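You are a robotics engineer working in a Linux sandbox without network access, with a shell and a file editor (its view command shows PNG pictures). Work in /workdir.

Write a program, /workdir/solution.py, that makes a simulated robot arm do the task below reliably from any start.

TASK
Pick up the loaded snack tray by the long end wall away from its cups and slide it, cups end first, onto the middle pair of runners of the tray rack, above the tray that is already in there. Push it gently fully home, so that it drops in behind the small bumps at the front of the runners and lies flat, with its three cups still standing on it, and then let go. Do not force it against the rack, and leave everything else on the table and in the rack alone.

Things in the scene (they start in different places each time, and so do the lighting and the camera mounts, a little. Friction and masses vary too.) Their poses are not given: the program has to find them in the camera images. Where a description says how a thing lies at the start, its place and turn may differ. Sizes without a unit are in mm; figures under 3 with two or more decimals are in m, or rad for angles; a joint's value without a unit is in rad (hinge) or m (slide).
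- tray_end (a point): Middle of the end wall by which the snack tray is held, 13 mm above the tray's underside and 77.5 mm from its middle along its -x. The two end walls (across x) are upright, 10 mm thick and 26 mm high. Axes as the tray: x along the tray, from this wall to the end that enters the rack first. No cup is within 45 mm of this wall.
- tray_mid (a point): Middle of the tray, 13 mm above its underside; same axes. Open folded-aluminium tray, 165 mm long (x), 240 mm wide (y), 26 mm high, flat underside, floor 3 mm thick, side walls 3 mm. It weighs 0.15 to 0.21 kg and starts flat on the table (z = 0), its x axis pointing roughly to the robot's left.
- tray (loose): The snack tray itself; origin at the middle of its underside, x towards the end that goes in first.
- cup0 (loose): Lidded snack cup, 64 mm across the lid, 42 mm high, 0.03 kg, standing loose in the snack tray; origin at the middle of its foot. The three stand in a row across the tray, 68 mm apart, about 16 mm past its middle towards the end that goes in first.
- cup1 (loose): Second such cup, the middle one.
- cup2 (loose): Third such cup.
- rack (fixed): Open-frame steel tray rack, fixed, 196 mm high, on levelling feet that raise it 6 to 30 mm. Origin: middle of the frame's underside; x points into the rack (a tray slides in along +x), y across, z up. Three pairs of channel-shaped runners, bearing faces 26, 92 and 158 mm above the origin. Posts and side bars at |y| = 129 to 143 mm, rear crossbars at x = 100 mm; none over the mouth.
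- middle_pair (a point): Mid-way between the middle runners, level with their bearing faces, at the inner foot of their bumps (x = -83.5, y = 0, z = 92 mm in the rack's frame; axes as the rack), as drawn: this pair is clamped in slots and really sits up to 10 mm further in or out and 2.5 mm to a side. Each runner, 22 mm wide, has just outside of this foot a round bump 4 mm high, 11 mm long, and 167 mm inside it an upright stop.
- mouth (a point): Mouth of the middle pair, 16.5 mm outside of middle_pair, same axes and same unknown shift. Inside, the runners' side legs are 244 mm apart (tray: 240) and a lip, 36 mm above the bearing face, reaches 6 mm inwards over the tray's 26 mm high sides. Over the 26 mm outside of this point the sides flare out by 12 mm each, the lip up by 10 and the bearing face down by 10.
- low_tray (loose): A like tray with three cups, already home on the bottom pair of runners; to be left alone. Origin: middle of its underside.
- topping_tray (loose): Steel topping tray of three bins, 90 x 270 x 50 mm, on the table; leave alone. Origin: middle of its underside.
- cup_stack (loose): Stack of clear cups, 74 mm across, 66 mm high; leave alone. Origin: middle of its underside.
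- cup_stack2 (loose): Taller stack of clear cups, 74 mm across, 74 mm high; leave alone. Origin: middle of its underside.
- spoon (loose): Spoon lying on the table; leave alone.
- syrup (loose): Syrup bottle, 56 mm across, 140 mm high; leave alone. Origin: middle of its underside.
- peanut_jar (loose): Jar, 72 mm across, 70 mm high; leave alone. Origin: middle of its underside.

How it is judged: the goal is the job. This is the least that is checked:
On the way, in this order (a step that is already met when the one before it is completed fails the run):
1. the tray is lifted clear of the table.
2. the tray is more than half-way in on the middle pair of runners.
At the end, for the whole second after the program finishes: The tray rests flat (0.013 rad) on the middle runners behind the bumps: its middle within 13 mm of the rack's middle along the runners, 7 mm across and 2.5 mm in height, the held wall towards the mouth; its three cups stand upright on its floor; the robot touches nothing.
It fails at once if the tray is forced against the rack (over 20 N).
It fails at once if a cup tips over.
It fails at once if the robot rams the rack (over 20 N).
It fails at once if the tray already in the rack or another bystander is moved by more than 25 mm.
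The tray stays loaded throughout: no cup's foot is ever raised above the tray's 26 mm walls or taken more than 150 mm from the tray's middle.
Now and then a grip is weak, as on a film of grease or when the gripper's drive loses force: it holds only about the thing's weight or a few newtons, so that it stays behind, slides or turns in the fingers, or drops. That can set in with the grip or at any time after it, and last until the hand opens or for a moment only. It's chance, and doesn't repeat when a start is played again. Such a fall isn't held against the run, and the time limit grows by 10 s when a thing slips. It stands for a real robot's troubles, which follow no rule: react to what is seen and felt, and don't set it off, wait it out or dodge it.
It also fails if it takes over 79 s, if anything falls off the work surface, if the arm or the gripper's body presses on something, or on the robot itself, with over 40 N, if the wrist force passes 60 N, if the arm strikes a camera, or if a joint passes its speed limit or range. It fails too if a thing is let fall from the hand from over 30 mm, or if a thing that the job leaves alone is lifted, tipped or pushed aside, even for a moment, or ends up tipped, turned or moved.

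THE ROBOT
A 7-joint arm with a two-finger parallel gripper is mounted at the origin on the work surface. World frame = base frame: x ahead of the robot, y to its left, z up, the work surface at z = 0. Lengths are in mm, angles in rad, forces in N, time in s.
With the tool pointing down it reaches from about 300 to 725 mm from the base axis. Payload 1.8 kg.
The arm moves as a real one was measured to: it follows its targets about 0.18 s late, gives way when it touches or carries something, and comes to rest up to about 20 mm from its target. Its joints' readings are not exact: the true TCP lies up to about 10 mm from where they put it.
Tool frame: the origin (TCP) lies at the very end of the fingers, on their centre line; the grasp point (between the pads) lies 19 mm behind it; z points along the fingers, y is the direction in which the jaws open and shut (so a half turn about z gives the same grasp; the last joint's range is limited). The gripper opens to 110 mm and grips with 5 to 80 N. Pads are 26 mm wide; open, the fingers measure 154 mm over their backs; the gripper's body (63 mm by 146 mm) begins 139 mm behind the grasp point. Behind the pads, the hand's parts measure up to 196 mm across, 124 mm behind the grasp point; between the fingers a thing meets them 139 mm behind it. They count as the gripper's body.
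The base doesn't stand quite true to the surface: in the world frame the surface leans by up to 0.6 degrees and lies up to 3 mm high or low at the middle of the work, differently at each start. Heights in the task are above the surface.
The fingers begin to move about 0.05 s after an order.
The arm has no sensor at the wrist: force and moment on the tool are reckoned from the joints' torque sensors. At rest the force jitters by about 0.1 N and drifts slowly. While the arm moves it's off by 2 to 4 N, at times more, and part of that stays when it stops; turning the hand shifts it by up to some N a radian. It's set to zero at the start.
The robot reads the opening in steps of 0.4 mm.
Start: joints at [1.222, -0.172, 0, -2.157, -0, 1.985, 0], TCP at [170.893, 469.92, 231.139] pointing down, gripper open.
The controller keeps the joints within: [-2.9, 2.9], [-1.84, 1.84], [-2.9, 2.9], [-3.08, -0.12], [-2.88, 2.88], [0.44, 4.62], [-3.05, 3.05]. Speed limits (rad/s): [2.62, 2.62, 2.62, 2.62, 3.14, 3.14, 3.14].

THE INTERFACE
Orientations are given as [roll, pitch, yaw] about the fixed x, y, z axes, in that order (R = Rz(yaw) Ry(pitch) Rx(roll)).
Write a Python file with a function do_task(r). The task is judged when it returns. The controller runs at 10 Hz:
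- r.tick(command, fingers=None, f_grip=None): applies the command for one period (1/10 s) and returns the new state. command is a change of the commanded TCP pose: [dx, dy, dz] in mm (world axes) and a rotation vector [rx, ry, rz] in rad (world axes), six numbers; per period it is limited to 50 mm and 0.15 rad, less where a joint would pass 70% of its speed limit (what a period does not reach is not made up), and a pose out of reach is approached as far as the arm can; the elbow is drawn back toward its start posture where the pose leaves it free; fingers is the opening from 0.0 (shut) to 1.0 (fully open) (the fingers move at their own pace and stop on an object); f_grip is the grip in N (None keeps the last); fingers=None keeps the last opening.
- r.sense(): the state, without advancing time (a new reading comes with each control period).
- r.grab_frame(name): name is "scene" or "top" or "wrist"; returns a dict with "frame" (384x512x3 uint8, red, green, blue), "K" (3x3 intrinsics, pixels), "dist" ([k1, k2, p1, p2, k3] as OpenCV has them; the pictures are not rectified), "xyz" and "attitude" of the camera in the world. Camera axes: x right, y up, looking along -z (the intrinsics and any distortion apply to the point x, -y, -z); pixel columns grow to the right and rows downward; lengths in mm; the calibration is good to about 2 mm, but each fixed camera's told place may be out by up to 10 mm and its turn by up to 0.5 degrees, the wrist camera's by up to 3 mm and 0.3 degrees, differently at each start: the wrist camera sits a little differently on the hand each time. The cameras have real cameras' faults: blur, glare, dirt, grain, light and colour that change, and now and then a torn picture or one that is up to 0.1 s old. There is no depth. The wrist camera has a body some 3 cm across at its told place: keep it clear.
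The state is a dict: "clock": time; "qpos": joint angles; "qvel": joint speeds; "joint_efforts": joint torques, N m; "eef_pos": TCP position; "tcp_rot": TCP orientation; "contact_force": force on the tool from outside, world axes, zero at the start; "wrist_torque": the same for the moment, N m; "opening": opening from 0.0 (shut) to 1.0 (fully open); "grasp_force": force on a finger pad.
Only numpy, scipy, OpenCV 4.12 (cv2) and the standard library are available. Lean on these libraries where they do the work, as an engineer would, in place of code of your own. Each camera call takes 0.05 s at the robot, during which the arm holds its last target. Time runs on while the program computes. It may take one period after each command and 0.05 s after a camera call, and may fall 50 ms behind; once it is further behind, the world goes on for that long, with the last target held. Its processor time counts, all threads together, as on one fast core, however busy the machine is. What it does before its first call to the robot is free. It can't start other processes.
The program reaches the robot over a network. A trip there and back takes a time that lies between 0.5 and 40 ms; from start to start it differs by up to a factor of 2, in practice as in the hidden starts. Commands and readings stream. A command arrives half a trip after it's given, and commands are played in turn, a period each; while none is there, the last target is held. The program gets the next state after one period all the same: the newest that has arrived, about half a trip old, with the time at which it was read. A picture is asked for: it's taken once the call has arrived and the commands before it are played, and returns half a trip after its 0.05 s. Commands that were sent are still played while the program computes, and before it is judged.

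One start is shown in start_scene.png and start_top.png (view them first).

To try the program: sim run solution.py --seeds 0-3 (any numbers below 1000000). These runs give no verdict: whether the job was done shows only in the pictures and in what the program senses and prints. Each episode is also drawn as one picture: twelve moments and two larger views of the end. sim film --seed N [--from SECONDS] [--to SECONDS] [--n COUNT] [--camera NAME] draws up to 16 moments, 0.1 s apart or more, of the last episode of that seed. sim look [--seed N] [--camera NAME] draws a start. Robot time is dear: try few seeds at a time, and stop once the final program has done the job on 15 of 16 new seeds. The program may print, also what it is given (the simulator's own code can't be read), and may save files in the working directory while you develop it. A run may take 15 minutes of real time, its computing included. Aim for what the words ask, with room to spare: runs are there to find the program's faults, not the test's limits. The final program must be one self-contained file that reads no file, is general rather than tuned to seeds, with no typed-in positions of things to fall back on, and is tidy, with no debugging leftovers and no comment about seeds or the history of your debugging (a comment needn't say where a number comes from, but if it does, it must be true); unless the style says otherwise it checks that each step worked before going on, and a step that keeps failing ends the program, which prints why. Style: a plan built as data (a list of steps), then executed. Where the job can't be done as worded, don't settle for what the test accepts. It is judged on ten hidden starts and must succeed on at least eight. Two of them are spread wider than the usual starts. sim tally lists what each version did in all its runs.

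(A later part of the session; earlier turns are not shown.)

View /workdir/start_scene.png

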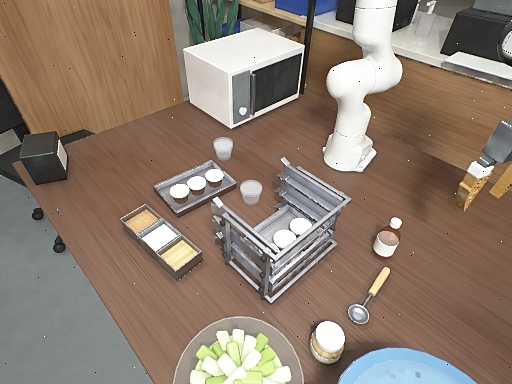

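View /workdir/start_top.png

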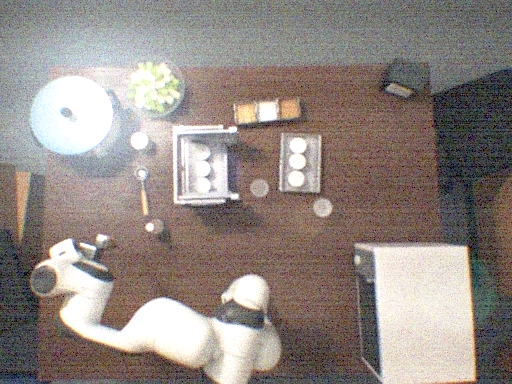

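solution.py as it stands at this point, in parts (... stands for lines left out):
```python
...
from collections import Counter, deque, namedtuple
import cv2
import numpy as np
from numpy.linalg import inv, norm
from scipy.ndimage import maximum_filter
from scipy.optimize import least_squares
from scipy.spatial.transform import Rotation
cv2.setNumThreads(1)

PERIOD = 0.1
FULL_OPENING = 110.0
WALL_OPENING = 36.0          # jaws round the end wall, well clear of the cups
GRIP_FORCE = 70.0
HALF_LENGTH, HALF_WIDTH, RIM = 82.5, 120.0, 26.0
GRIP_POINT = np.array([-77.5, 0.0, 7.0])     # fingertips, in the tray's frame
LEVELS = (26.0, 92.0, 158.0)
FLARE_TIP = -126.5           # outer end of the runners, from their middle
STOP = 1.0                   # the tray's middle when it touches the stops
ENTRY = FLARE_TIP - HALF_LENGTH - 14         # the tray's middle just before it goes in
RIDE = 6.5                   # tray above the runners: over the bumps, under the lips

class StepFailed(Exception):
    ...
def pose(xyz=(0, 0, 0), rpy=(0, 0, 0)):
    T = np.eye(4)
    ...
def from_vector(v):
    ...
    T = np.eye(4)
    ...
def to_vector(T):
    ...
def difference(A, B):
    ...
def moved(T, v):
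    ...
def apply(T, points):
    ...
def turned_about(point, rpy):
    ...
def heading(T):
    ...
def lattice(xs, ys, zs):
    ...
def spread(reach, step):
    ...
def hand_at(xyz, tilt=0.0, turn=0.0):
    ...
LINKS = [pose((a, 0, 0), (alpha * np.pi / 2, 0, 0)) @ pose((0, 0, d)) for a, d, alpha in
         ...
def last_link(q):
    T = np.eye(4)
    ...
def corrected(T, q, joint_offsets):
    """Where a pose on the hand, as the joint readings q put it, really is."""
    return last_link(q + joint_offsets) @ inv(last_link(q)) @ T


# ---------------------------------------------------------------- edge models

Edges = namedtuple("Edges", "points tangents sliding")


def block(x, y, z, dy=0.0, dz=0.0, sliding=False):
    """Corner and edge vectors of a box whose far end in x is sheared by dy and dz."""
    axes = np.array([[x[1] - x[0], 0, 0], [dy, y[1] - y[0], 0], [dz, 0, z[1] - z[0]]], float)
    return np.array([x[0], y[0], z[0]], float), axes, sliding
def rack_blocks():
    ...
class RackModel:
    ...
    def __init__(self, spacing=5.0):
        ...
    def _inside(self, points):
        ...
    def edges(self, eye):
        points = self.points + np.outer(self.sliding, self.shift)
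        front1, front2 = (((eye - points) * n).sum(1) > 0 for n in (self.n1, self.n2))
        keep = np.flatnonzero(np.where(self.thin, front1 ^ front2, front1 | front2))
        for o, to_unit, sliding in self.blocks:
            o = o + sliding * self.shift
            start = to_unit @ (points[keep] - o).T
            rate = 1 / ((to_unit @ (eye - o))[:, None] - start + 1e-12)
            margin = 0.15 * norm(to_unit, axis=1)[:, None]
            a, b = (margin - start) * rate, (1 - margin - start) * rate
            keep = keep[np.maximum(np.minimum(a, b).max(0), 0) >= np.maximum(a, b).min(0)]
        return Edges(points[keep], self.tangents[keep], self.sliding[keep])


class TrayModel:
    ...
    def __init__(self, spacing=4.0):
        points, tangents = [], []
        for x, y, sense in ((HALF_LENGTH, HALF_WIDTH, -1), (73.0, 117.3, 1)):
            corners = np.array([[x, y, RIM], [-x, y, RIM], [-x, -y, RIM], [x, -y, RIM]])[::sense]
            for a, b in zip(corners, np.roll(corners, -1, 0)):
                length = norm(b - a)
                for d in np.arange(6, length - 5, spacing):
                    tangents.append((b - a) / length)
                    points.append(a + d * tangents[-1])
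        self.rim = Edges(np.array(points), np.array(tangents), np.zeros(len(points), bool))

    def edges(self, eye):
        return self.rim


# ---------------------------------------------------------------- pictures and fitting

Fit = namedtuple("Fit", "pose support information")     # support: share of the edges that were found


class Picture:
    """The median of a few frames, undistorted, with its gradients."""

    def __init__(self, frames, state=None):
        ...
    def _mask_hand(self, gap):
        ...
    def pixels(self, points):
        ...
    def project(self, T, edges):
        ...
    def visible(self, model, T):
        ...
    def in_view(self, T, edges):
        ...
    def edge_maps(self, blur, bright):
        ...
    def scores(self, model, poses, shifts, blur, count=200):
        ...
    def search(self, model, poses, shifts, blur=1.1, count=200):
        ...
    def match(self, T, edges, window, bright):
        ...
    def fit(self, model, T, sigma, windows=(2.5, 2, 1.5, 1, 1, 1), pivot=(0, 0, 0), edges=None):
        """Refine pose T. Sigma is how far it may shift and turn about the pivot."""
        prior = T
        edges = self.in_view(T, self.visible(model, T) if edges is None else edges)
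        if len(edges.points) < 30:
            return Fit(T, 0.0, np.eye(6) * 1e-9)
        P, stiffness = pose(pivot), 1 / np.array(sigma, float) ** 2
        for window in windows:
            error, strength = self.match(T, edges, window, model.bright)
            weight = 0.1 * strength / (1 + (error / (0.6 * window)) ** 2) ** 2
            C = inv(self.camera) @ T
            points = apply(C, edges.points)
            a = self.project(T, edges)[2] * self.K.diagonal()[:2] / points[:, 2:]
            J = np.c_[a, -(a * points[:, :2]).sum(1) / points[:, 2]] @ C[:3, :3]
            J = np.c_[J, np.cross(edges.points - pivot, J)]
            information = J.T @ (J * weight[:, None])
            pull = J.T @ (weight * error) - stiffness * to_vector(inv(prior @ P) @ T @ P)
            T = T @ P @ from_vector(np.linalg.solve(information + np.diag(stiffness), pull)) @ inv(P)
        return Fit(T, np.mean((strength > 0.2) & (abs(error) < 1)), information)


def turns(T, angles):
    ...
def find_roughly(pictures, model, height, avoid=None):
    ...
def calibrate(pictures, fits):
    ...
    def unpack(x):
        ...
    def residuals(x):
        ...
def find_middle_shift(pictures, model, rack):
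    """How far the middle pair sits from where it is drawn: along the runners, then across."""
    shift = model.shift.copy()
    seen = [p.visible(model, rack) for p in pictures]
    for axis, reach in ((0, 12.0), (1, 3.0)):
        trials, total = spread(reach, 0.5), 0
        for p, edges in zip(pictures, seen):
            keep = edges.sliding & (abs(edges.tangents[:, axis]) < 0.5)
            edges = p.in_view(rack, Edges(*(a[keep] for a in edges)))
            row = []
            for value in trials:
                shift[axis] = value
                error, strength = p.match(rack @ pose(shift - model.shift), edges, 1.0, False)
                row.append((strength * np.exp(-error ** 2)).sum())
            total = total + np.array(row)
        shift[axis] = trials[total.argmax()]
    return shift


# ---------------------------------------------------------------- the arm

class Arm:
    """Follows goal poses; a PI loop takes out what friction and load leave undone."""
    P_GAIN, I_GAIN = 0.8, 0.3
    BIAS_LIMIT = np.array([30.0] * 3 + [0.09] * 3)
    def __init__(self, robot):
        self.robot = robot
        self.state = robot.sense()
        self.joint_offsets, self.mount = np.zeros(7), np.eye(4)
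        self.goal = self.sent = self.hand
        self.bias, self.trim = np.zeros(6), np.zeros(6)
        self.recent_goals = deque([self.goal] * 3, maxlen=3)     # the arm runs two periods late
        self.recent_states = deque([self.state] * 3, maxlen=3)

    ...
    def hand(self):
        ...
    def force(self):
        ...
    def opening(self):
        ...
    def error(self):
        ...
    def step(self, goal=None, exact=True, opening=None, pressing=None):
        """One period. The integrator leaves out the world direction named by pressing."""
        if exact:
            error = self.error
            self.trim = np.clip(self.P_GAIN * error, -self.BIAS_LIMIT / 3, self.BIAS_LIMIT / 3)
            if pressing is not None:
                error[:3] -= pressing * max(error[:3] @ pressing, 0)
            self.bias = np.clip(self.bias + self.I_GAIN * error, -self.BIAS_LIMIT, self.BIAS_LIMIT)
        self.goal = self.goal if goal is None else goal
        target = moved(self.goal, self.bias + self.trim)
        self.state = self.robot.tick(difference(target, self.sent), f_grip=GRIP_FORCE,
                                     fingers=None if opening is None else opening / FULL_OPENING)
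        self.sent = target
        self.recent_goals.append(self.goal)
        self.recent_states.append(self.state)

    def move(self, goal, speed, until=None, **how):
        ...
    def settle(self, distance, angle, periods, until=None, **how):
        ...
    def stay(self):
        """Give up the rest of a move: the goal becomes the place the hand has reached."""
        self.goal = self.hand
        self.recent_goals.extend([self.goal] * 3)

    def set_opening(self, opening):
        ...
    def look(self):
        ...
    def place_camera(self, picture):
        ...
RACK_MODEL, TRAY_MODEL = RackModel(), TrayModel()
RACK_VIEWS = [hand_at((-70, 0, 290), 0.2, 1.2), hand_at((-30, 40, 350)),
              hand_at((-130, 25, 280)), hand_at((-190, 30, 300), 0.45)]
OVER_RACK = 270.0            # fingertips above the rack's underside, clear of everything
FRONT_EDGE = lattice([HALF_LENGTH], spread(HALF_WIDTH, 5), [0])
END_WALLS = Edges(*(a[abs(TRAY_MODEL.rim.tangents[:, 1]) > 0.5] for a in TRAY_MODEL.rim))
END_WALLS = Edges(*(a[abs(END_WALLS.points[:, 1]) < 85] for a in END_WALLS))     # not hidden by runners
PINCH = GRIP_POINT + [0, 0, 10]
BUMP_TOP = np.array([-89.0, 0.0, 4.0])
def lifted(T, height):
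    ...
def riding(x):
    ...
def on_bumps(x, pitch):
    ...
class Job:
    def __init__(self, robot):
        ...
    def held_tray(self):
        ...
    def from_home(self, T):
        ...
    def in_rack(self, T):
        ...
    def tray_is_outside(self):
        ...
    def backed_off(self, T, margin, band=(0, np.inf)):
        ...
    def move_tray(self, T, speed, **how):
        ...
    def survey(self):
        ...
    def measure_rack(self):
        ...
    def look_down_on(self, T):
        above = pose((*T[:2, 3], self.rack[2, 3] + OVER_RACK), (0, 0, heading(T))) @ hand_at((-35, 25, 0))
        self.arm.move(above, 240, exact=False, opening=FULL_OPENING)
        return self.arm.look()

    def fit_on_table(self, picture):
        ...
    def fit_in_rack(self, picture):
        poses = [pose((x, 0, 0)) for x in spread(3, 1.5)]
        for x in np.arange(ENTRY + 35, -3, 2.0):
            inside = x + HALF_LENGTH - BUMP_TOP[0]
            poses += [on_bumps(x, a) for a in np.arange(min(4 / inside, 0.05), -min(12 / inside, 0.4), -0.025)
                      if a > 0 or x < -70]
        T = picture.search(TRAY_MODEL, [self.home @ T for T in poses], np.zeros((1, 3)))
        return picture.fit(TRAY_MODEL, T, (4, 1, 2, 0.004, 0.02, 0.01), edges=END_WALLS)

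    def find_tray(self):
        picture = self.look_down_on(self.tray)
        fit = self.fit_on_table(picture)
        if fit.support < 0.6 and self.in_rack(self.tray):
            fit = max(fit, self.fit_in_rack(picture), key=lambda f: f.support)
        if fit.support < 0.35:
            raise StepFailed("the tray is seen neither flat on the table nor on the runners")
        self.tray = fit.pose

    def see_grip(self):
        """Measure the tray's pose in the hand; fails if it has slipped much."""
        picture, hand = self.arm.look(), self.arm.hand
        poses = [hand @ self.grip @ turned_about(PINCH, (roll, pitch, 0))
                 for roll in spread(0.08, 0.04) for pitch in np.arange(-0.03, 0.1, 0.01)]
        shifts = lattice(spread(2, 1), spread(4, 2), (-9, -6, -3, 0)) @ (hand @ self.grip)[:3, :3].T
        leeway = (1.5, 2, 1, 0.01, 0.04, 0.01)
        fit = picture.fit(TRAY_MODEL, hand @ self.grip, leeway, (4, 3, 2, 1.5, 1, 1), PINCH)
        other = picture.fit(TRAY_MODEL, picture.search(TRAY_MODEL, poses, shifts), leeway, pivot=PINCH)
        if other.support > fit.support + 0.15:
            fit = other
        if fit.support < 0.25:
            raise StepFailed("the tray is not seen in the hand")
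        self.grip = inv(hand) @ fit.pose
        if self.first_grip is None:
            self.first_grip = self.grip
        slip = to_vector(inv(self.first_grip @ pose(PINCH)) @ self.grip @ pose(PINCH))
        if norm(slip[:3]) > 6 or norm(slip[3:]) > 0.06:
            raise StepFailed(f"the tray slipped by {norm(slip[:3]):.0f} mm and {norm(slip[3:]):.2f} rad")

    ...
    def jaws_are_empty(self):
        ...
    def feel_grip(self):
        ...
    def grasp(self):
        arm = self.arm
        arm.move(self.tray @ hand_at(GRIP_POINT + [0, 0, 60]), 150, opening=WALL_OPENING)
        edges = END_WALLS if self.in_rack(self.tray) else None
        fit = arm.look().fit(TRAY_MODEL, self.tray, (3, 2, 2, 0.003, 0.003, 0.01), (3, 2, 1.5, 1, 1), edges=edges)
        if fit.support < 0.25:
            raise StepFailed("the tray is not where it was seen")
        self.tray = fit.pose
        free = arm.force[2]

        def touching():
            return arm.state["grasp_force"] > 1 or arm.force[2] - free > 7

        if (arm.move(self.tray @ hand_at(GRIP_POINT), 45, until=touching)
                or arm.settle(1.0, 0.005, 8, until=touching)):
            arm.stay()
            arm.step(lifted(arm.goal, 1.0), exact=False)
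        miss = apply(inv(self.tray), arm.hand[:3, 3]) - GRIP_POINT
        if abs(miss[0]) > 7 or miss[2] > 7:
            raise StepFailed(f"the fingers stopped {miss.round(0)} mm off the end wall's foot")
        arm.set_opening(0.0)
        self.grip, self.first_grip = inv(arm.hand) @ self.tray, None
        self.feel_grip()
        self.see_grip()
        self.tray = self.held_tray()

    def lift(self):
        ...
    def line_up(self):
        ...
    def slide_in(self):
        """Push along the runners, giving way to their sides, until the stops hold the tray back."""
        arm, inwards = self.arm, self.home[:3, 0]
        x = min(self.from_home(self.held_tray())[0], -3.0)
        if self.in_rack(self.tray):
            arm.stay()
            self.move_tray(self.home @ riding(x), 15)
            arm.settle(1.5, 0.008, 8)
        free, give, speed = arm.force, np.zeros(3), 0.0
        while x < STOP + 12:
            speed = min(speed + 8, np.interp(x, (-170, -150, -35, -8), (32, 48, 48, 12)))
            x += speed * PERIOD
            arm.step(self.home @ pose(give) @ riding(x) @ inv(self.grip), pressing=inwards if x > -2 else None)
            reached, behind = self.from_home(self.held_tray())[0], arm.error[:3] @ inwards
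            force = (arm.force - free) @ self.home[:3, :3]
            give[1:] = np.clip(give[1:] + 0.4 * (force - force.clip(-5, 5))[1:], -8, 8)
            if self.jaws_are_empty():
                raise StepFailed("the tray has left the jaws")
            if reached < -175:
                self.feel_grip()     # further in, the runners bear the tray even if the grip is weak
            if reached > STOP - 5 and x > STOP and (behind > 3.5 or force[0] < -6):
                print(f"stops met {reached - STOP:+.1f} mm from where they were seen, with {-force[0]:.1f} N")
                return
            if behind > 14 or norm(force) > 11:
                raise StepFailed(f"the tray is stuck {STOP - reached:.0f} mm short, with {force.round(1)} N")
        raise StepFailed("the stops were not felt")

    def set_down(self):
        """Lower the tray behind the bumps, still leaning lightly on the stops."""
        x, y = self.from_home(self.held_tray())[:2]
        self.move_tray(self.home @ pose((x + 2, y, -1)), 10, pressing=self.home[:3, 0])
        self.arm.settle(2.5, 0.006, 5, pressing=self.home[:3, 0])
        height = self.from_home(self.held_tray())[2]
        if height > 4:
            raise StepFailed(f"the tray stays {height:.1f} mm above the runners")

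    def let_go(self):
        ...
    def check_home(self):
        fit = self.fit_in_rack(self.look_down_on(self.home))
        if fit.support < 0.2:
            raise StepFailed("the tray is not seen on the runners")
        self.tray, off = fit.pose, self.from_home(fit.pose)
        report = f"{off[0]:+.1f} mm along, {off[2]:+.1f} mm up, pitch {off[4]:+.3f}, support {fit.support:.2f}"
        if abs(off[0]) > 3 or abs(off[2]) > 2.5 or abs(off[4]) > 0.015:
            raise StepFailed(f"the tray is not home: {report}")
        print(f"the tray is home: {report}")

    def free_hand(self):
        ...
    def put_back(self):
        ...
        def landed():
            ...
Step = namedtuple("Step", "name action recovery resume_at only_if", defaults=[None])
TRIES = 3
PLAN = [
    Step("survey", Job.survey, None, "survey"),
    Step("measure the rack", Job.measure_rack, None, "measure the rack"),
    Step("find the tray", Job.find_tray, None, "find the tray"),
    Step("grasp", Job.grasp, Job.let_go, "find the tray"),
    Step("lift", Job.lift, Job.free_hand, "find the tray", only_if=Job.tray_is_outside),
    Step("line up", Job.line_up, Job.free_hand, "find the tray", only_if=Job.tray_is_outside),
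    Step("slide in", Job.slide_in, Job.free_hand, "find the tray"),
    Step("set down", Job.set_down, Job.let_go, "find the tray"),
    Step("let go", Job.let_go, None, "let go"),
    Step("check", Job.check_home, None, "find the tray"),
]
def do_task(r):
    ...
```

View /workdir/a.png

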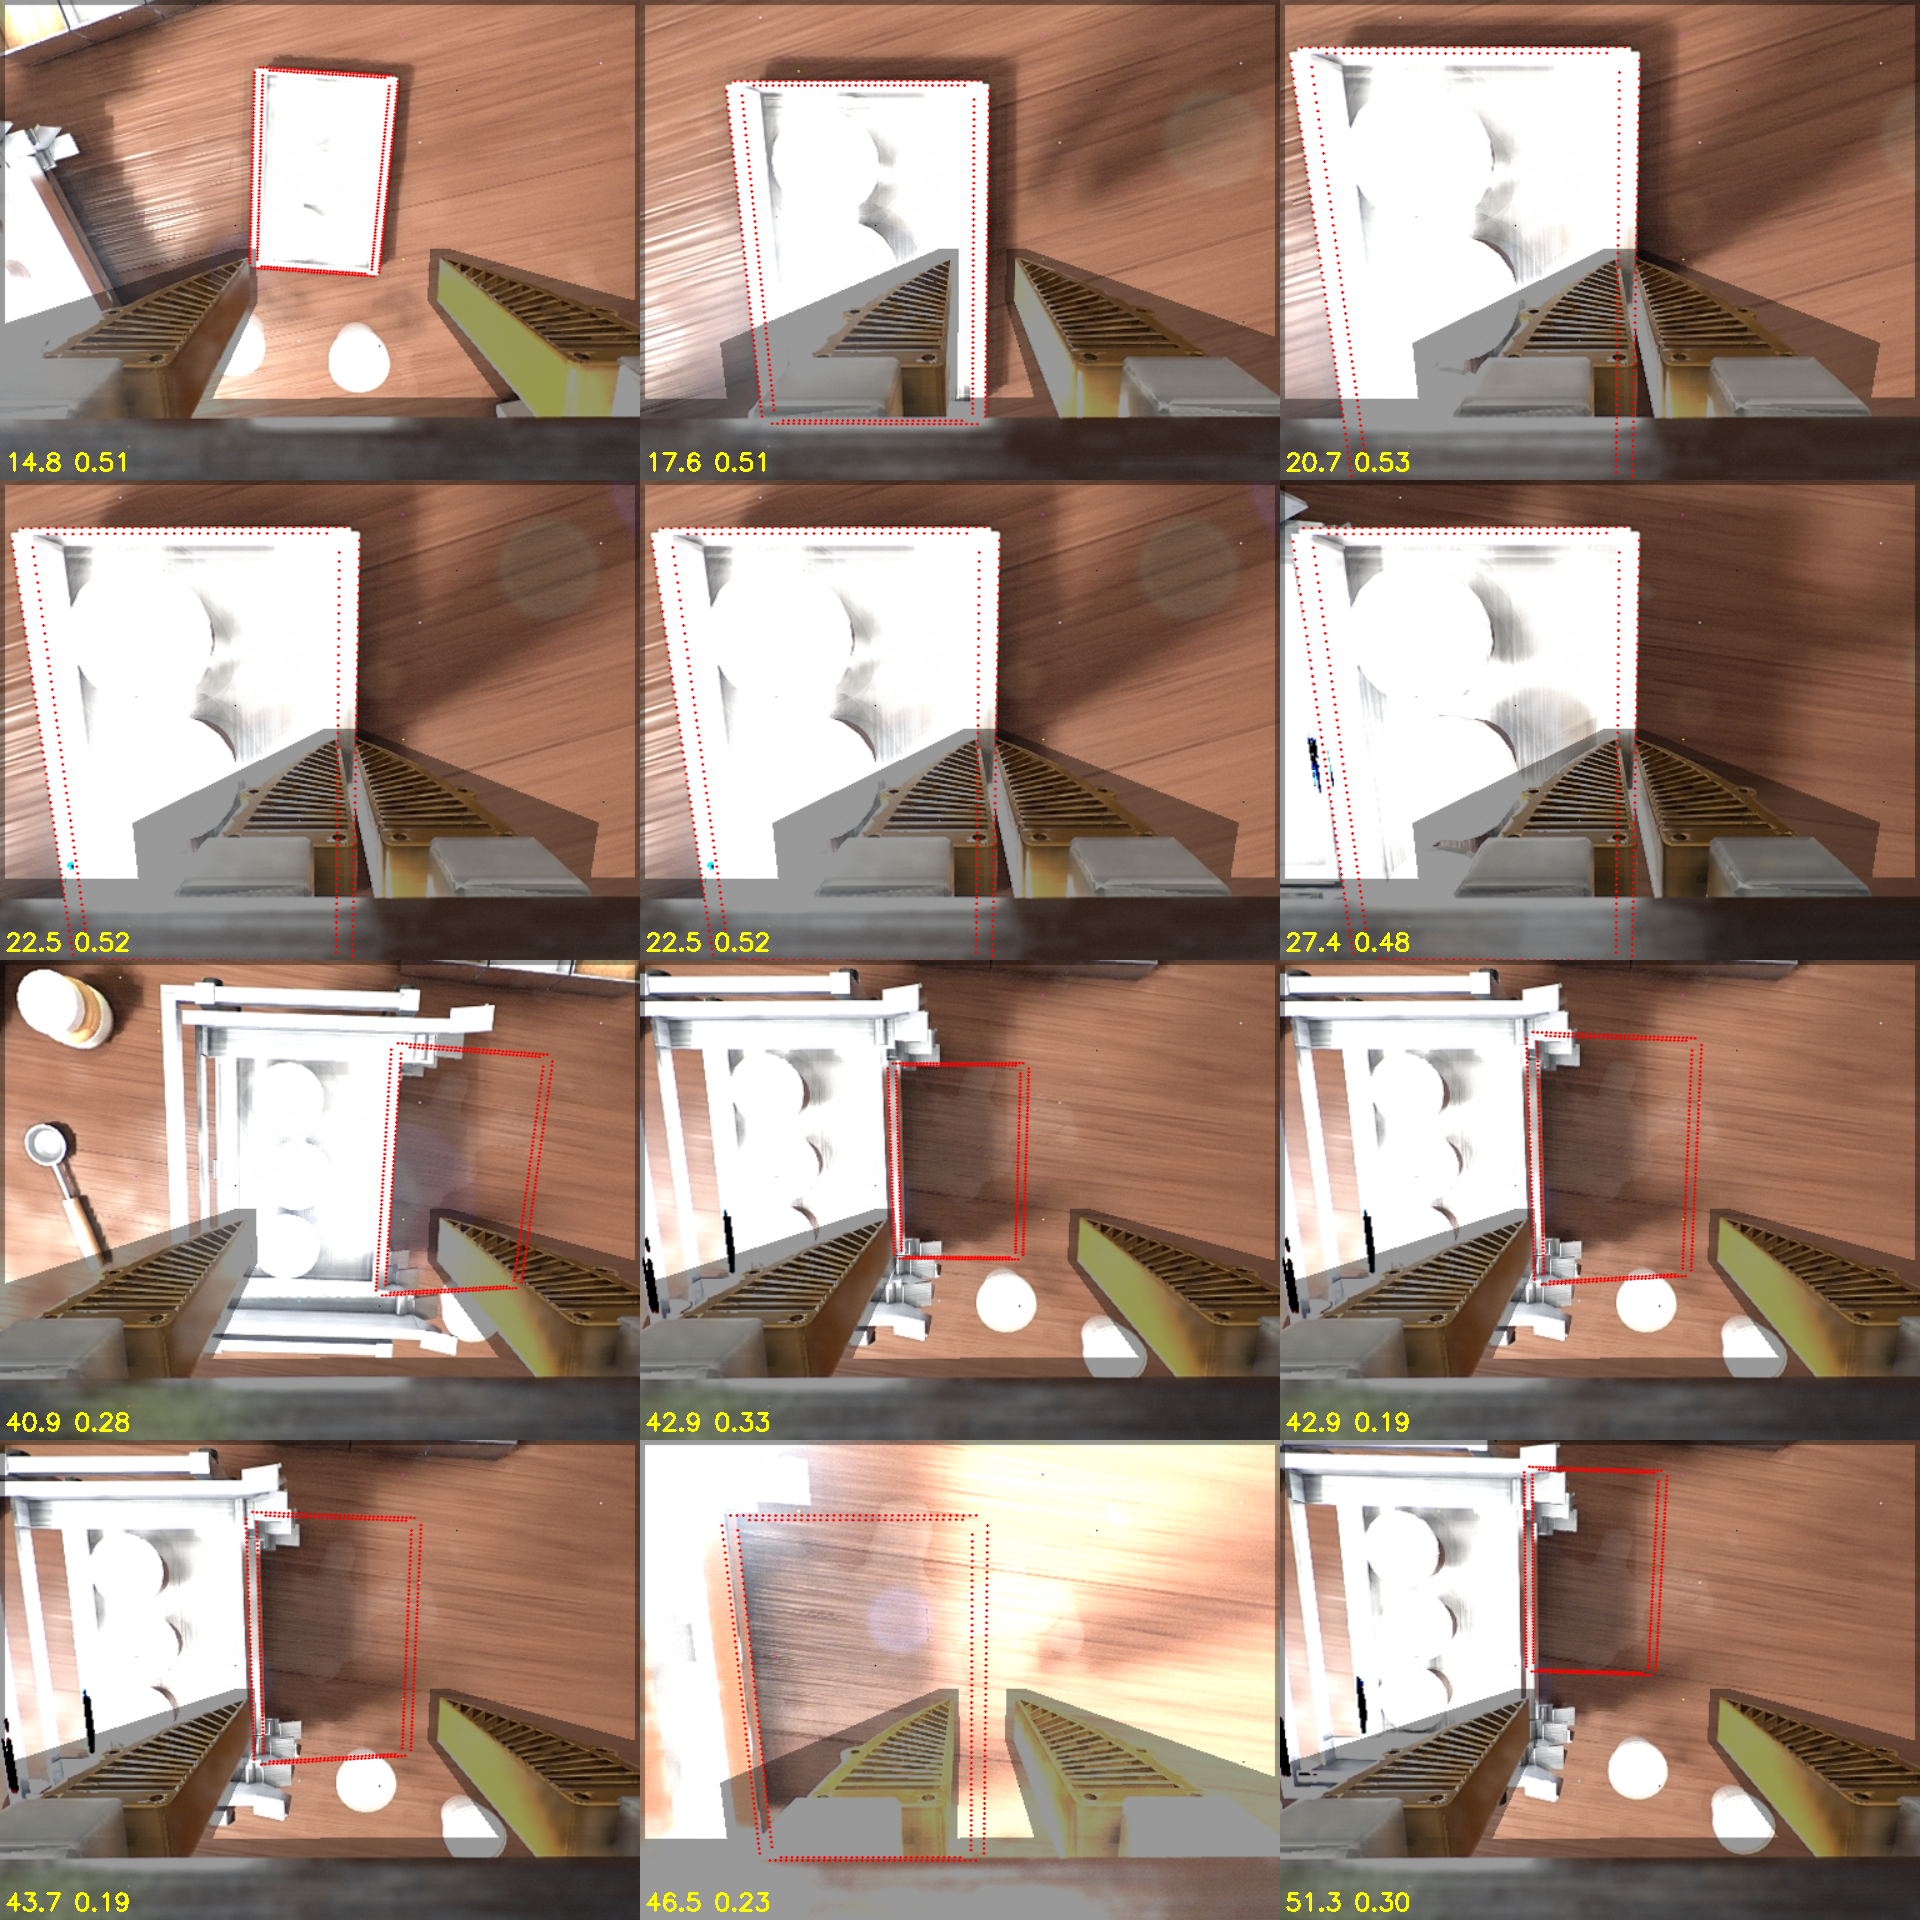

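```bash
cd /workdir; cat > sysid.py <<'E'
import pickle,numpy as np,solution as S
from scipy.optimize import least_squares
from scipy import signal
np.set_printoptions(precision=2,suppress=True)
segs=[]
for k,t0,t1 in((244379,25.2,30.7),(269431,23.6,26.5),(268396,23.2,25.8)):
    rec=pickle.load(open(f'd/L{k}.pkl','rb'));U=[];Y=[];prev=None
    for s,g,ref,b,dq,home,grip,nm in rec['ticks']:
        h=S.corrected(S.pose(s['eef_pos'],s['tcp_rot']),s['qpos'],dq)
        if t0<s['clock']<t1:
            u=S.moved(g,b+np.clip(.8*prev,-S.Arm.BIAS_LIMIT/3,S.Arm.BIAS_LIMIT/3));U.append(u[:3,3]);Y.append(h[:3,3])
        prev=S.difference(ref,h)
    segs.append((np.array(U),np.array(Y)))
for ax in range(3):
    A=[];B=[]
    for U,Y in segs:
        u=np.diff(U[:,ax]);y=np.diff(Y[:,ax])
        for i in range(3,len(u)):A.append([y[i-1],y[i-2],u[i],u[i-1],u[i-2]]);B.append(y[i])
    c=np.linalg.lstsq(np.array(A),np.array(B),rcond=None)[0];print('axis',ax,c,'rms',np.std(np.array(A)@c-B).round(2))
    den=[1,-c[0],-c[1]];num=c[2:]
    for P,I,D in((.8,.3,0),(0,.2,0),(0,.15,0),(.3,.2,.6),(.2,.2,.5),(.4,.2,.8),(.5,.25,1),(.2,.15,.5)):
        cn=np.polyadd(np.polyadd(P*np.array([1,-1,0]),I*np.array([1,0,0])),D*np.array([1,-2,1]));cd=[1,-1,0,0]
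        ch=np.polyadd(np.polymul(den,cd),np.polymul(num,cn));w=np.exp(1j*np.linspace(.02,3.1,300))
        print('   ',P,I,D,'pole',abs(np.roots(ch)).max().round(2),'Ms',abs(np.polyval(np.polymul(den,cd),w)/np.polyval(ch,w)).max().round(2))
E
python3 sysid.py
```

```text
axis 0 [ 1.19 -0.5  -0.06  0.34  0.04] rms 0.84
    0.8 0.3 0 pole 1.0 Ms 67.48
    0 0.2 0 pole 0.85 Ms 1.99
    0 0.15 0 pole 0.8 Ms 1.61
    0.3 0.2 0.6 pole 0.76 Ms 1.86
    0.2 0.2 0.5 pole 0.7 Ms 1.57
    0.4 0.2 0.8 pole 0.82 Ms 2.45
    0.5 0.25 1 pole 0.88 Ms 3.73
    0.2 0.15 0.5 pole 0.81 Ms 1.53
axis 1 [ 1.14 -0.44 -0.22  0.7  -0.18] rms 0.5
    0.8 0.3 0 pole 1.0 Ms 89.5
    0 0.2 0 pole 0.83 Ms 1.93
    0 0.15 0 pole 0.78 Ms 1.58
    0.3 0.2 0.6 pole 0.75 Ms 2.52
    0.2 0.2 0.5 pole 0.64 Ms 1.9
    0.4 0.2 0.8 pole 0.89 Ms 5.03
    0.5 0.25 1 pole 1.0 Ms 181.96
    0.2 0.15 0.5 pole 0.82 Ms 1.89
axis 2 [ 1.34 -0.39  0.05  0.54 -0.12] rms 0.41
    0.8 0.3 0 pole 0.99 Ms 48.37
    0 0.2 0 pole 1.05 Ms 3.26
    0 0.15 0 pole 1.03 Ms 4.75
    0.3 0.2 0.6 pole 0.91 Ms 1.89
    0.2 0.2 0.5 pole 0.95 Ms 3.17
    0.4 0.2 0.8 pole 0.88 Ms 2.55
    0.5 0.25 1 pole 0.86 Ms 4.13
    0.2 0.15 0.5 pole 0.94 Ms 2.19
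```

```bash
cd /workdir; python3 - <<'E'
s=open('solution.py').read()
def R(a,b):
    global s
    assert a in s,a
    s=s.replace(a,b)
R("a PI loop","a PID loop");R("P_GAIN, I_GAIN = 0.8, 0.3","P_GAIN, I_GAIN, D_GAIN = 0.2, 0.18, 0.45     # per period")
R("self.bias, self.trim = np.zeros(6), np.zeros(6)","self.bias, self.last_error = np.zeros(6), np.zeros(6)")
R('''        if exact:
            error = self.error
            self.trim = np.clip(self.P_GAIN * error, -self.BIAS_LIMIT / 3, self.BIAS_LIMIT / 3)
            if pressing is not None:
                error[:3] -= pressing * max(error[:3] @ pressing, 0)
            self.bias = np.clip(self.bias + self.I_GAIN * error, -self.BIAS_LIMIT, self.BIAS_LIMIT)
''','''        error, trim = self.error, 0.0
        change, self.last_error = error - self.last_error, error
        if exact:
            trim = np.clip(self.P_GAIN * error + self.D_GAIN * change, -self.BIAS_LIMIT / 4, self.BIAS_LIMIT / 4)
            if pressing is not None:
                error = error - np.r_[pressing, 0, 0, 0] * max(error[:3] @ pressing, 0)
            self.bias = np.clip(self.bias + self.I_GAIN * error, -self.BIAS_LIMIT, self.BIAS_LIMIT)
''')
R("self.bias + self.trim","self.bias + trim")
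R("        self.goal = self.hand\n        self.recent","        self.goal, self.last_error = self.hand, np.zeros(6)\n        self.recent")
R("[-77.5, 0.0, 7.0]","[-77.5, 0.0, 7.5]")
# support on the dependable edges only
R('"points tangents sliding")','"points tangents sliding outline")     # outline: shows at any exposure')
R("self.tangents[keep], self.sliding[keep])","self.tangents[keep], self.sliding[keep], np.ones(len(keep), bool))")
R("        points, tangents = [], []\n","        points, tangents, outline = [], [], []\n")
R("                    points.append(a + d * tangents[-1])\n","                    points.append(a + d * tangents[-1])\n                    outline.append(sense < 0)\n")
R("np.zeros(len(points), bool))","np.zeros(len(points), bool), np.array(outline))")
R("np.mean((strength > 0.2) & (abs(error) < 1))","np.mean(((strength > 0.2) & (abs(error) < 1))[edges.outline])")
R("share of the edges that were found","share of the outline that was found")
R("if len(edges.points) < 30:","if edges.outline.sum() < 15:")
R("hand_at((-35, 25, 0))","hand_at((-10, 30, 0))")
R('''        poses = [pose((x, 0, 0)) for x in spread(3, 1.5)]
        for x in np.arange(ENTRY + 35, -3, 2.0):
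''','''        last = min(self.from_home(self.tray)[0], STOP)
        poses = [pose((x, 0, 0)) for x in spread(3, 1) if last > -45]
        for x in np.arange(max(last - 40, ENTRY + 35), min(last + 40, -3), 1.5):
''')
R('''        if fit.support < 0.6 and self.in_rack(self.tray):
            fit = max(fit, self.fit_in_rack(picture), key=lambda f: f.support)
        if fit.support < 0.35:
            raise StepFailed("the tray is seen neither flat on the table nor on the runners")
''','''        if fit.support < 0.6:
            if not self.in_rack(self.tray):
                raise StepFailed("the tray is not seen flat on the table")
            fit = self.fit_in_rack(picture)
            if fit.support < 0.4:
                raise StepFailed("the tray is seen neither on the table nor on the runners")
''')
R('''if fit.support < 0.25:
            raise StepFailed("the tray is not seen in''','''if fit.support < 0.45:
            raise StepFailed("the tray is not seen in''')
R('''if fit.support < 0.25:
            raise StepFailed("the tray is not where''','''if fit.support < 0.35:
            raise StepFailed("the tray is not where''')
R("if fit.support < 0.2:","if fit.support < 0.3:")
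R("while x < STOP + 12:","while x < STOP + 18:")
R('''            if reached > STOP - 5 and x > STOP and (behind > 3.5 or force[0] < -6):''','''            if x < STOP - 8:
                drag = force[0]
            if reached > STOP - 5 and x > STOP and (behind > 7 or behind > 3 and force[0] < drag - 4):''')
R("with {-force[0]:.1f} N","with {drag - force[0]:.1f} N")
R("free, give, speed = arm.force, np.zeros(3), 0.0","free, give, speed, drag = arm.force, np.zeros(3), 0.0, 0.0")
R("pose((x + 2, y, -1))","pose((x + 4, y, -1))")
R("self.arm.settle(2.5, 0.006, 5,","self.arm.settle(0, 0, 4,")
open('solution.py','w').write(s)
E
sim run dev.py --seeds 0,3,7,12
```

```text
seed 0: ran (42.23 s, 2.7 s of it while the program computed)
  peaks (forces smoothed over 0.04 s; joint_speed as a share of its limit): {'wrist_N': 4.66, 'joint_speed': 0.4}
  printed:
      [0.0 survey] [] err [0. 0. 0.] 
    rack at [538.1  99.2  27.9], middle pair shifted by [ 3. -1.], support 0.59, misfit 4.2
      [0.0 measure the rack] [0.66 0.56 0.53 0.59] err [15.1 12.3 14.3] [ -0.  -0.   1. -11.   9.  -5. -20.]
      [11.5 find the tray] [1.] err [11.4  5.1 10.2] 
      [14.4 grasp] [1. 1. 1.] err [10.1  4.8  4.6] tip [-77.   -2.3   5.4] touch 0.0
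      [20.1 lift] [1. 1.] err [4.3 5.3 9.9] grip [-0.   0.  -0.  -0.8  3.6  1.1]
      [23.6 line up] [0.69 0.58] err [5.3 4.4 2.7] grip [ 0.  -0.  -0.  -1.5  6.7  1.2]
    stops met +0.3 mm from where they were seen, with 3.8 N
      [27.9 slide in] [] err [8.1 3.4 0.9] grip [ 0.  -0.  -0.  -1.5  6.7  1.2]
      [35.3 set down] [] err [10.5  2.3  2.5] [ 0.5  1.7  0.9 -2.8  0.5 -7.7]
      [36.9 let go] [] err [4.6 6.4 5.8] 
    the tray is home: -0.2 mm along, -0.1 mm up, pitch -0.000, support 0.73
      [39.3 check] [0.73] err [ 8.1 16.7  7.5] 
    log 278800
seed 3: ran (41.71 s, 2.61 s of it while the program computed)
  peaks (forces smoothed over 0.04 s; joint_speed as a share of its limit): {'wrist_N': 4.89, 'joint_speed': 0.41}
  printed:
      [0.0 survey] [] err [0. 0. 0.] 
    rack at [592.6 121.6   4.2], middle pair shifted by [-8.  -1.5], support 0.86, misfit 4.2
      [0.0 measure the rack] [0.9  0.84 0.85 0.85] err [15.1 18.8 15.6] [  0.   2.   1. -14.  11.  -5. -29.]
      [11.3 find the tray] [1.] err [10.   4.2 10.3] 
      [14.3 grasp] [1. 1. 1.] err [9.2 6.9 9.8] tip [-77.8  -2.5   6.1] touch 0.0
      [20.2 lift] [1. 1.] err [ 1.8  6.9 10.2] grip [-0.1 -0.1 -0.  -0.6  7.9  0.3]
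      [23.6 line up] [1. 1.] err [4.2 3.3 2.2] grip [-0.1  0.1 -0.1 -0.6  8.1  1. ]
    stops met +0.1 mm from where they were seen, with 3.1 N
      [27.5 slide in] [] err [7.5 3.1 2. ] grip [-0.1  0.1 -0.1 -0.6  8.1  1. ]
      [34.8 set down] [] err [9.9 1.8 1.9] [ 0.7 -0.5  0.1 10.6  2.4 -6.3]
      [36.4 let go] [] err [2.6 8.6 6.8] 
    the tray is home: +0.7 mm along, -0.3 mm up, pitch +0.000, support 0.58
      [38.8 check] [0.58] err [10.5 14.8  6.4] 
    log 267491
seed 7: ran (46.61 s, 2.83 s of it while the program computed)
  peaks (forces smoothed over 0.04 s; joint_speed as a share of its limit): {'wrist_N': 5.03, 'joint_speed': 0.41}
  printed:
      [0.0 survey] [] err [0. 0. 0.] 
    rack at [548.3 231.   14. ], middle pair shifted by [2.5 2. ], support 0.83, misfit 3.5
      [0.0 measure the rack] [0.87 0.79 0.84 0.84] err [14.4 16.6 16.3] [  0.   1.   0. -13.  11.  -5. -26.]
      [11.2 find the tray] [1.] err [21.8  8.4 11.1] 
      [15.5 grasp] [1. 1. 1.] err [16.   6.7 10.6] tip [-78.6  -1.6   5.3] touch 0.0
      [21.5 lift] [1. 1.] err [6.1 4.7 8.9] grip [-0.2 -0.1  0.  -0.6  8.5  2.7]
      [25.0 line up] [1. 1.] err [5.6 3.1 2.6] grip [-0.3  0.1 -0.  -0.9  8.   2.7]
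    stops met +0.9 mm from where they were seen, with 2.9 N
      [32.3 slide in] [] err [7.9 4.7 1.9] grip [-0.3  0.1 -0.  -0.9  8.   2.7]
      [39.7 set down] [] err [10.3  2.2  1.7] [ 1.4  0.2  0.3 12.1  1.9 -7.5]
      [41.3 let go] [] err [2.5 7.6 7. ] 
    the tray is home: +0.5 mm along, -0.6 mm up, pitch -0.001, support 0.99
      [43.7 check] [0.99] err [10.2 14.1  6.9] 
    log 244379
seed 12: ran (40.24 s, 2.51 s of it while the program computed)
  peaks (forces smoothed over 0.04 s; joint_speed as a share of its limit): {'wrist_N': 4.53, 'joint_speed': 0.4}
  printed:
      [0.0 survey] [] err [0. 0. 0.] 
    rack at [544.  112.9  15. ], middle pair shifted by [-5.   2.5], support 0.82, misfit 4.8
      [0.0 measure the rack] [0.83 0.75 0.85 0.85] err [13.5 14.3 12.9] [ -0.   0.  -1. -11.  11.  -8. -32.]
      [11.2 find the tray] [1.] err [8.7 6.  8.4] 
      [14.0 grasp] [1. 1. 1.] err [6.6 6.3 6.8] tip [-77.5  -1.3   6.2] touch 0.1
      [19.6 lift] [1.   0.77] err [ 1.9  5.9 10. ] grip [-0.1 -0.1 -0.   1.1  5.2 -0.8]
      [23.0 line up] [0.96 0.96] err [3.7 5.3 1.6] grip [-0.2 -0.1  0.   2.   5.5 -0.4]
    stops met -0.0 mm from where they were seen, with 3.5 N
      [26.2 slide in] [] err [7.7 2.3 1.8] grip [-0.2 -0.1  0.   2.   5.5 -0.4]
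      [33.5 set down] [] err [10.1  0.9  2.6] [-0.3 -1.  -0.8  7.6  3.7 -9. ]
      [35.1 let go] [] err [5.2 6.6 5.3] 
    the tray is home: -0.9 mm along, -0.7 mm up, pitch -0.001, support 0.95
      [37.4 check] [0.95] err [6.1 9.2 5.1] 
    log 265078
seed 0 drawn, picture: /workdir/pics/film_40_0.png
seed 3 drawn, picture: /workdir/pics/film_40_3.png
seed 7 drawn, picture: /workdir/pics/film_40_7.png
seed 12 drawn, picture: /workdir/pics/film_40_12.png
4 run
```

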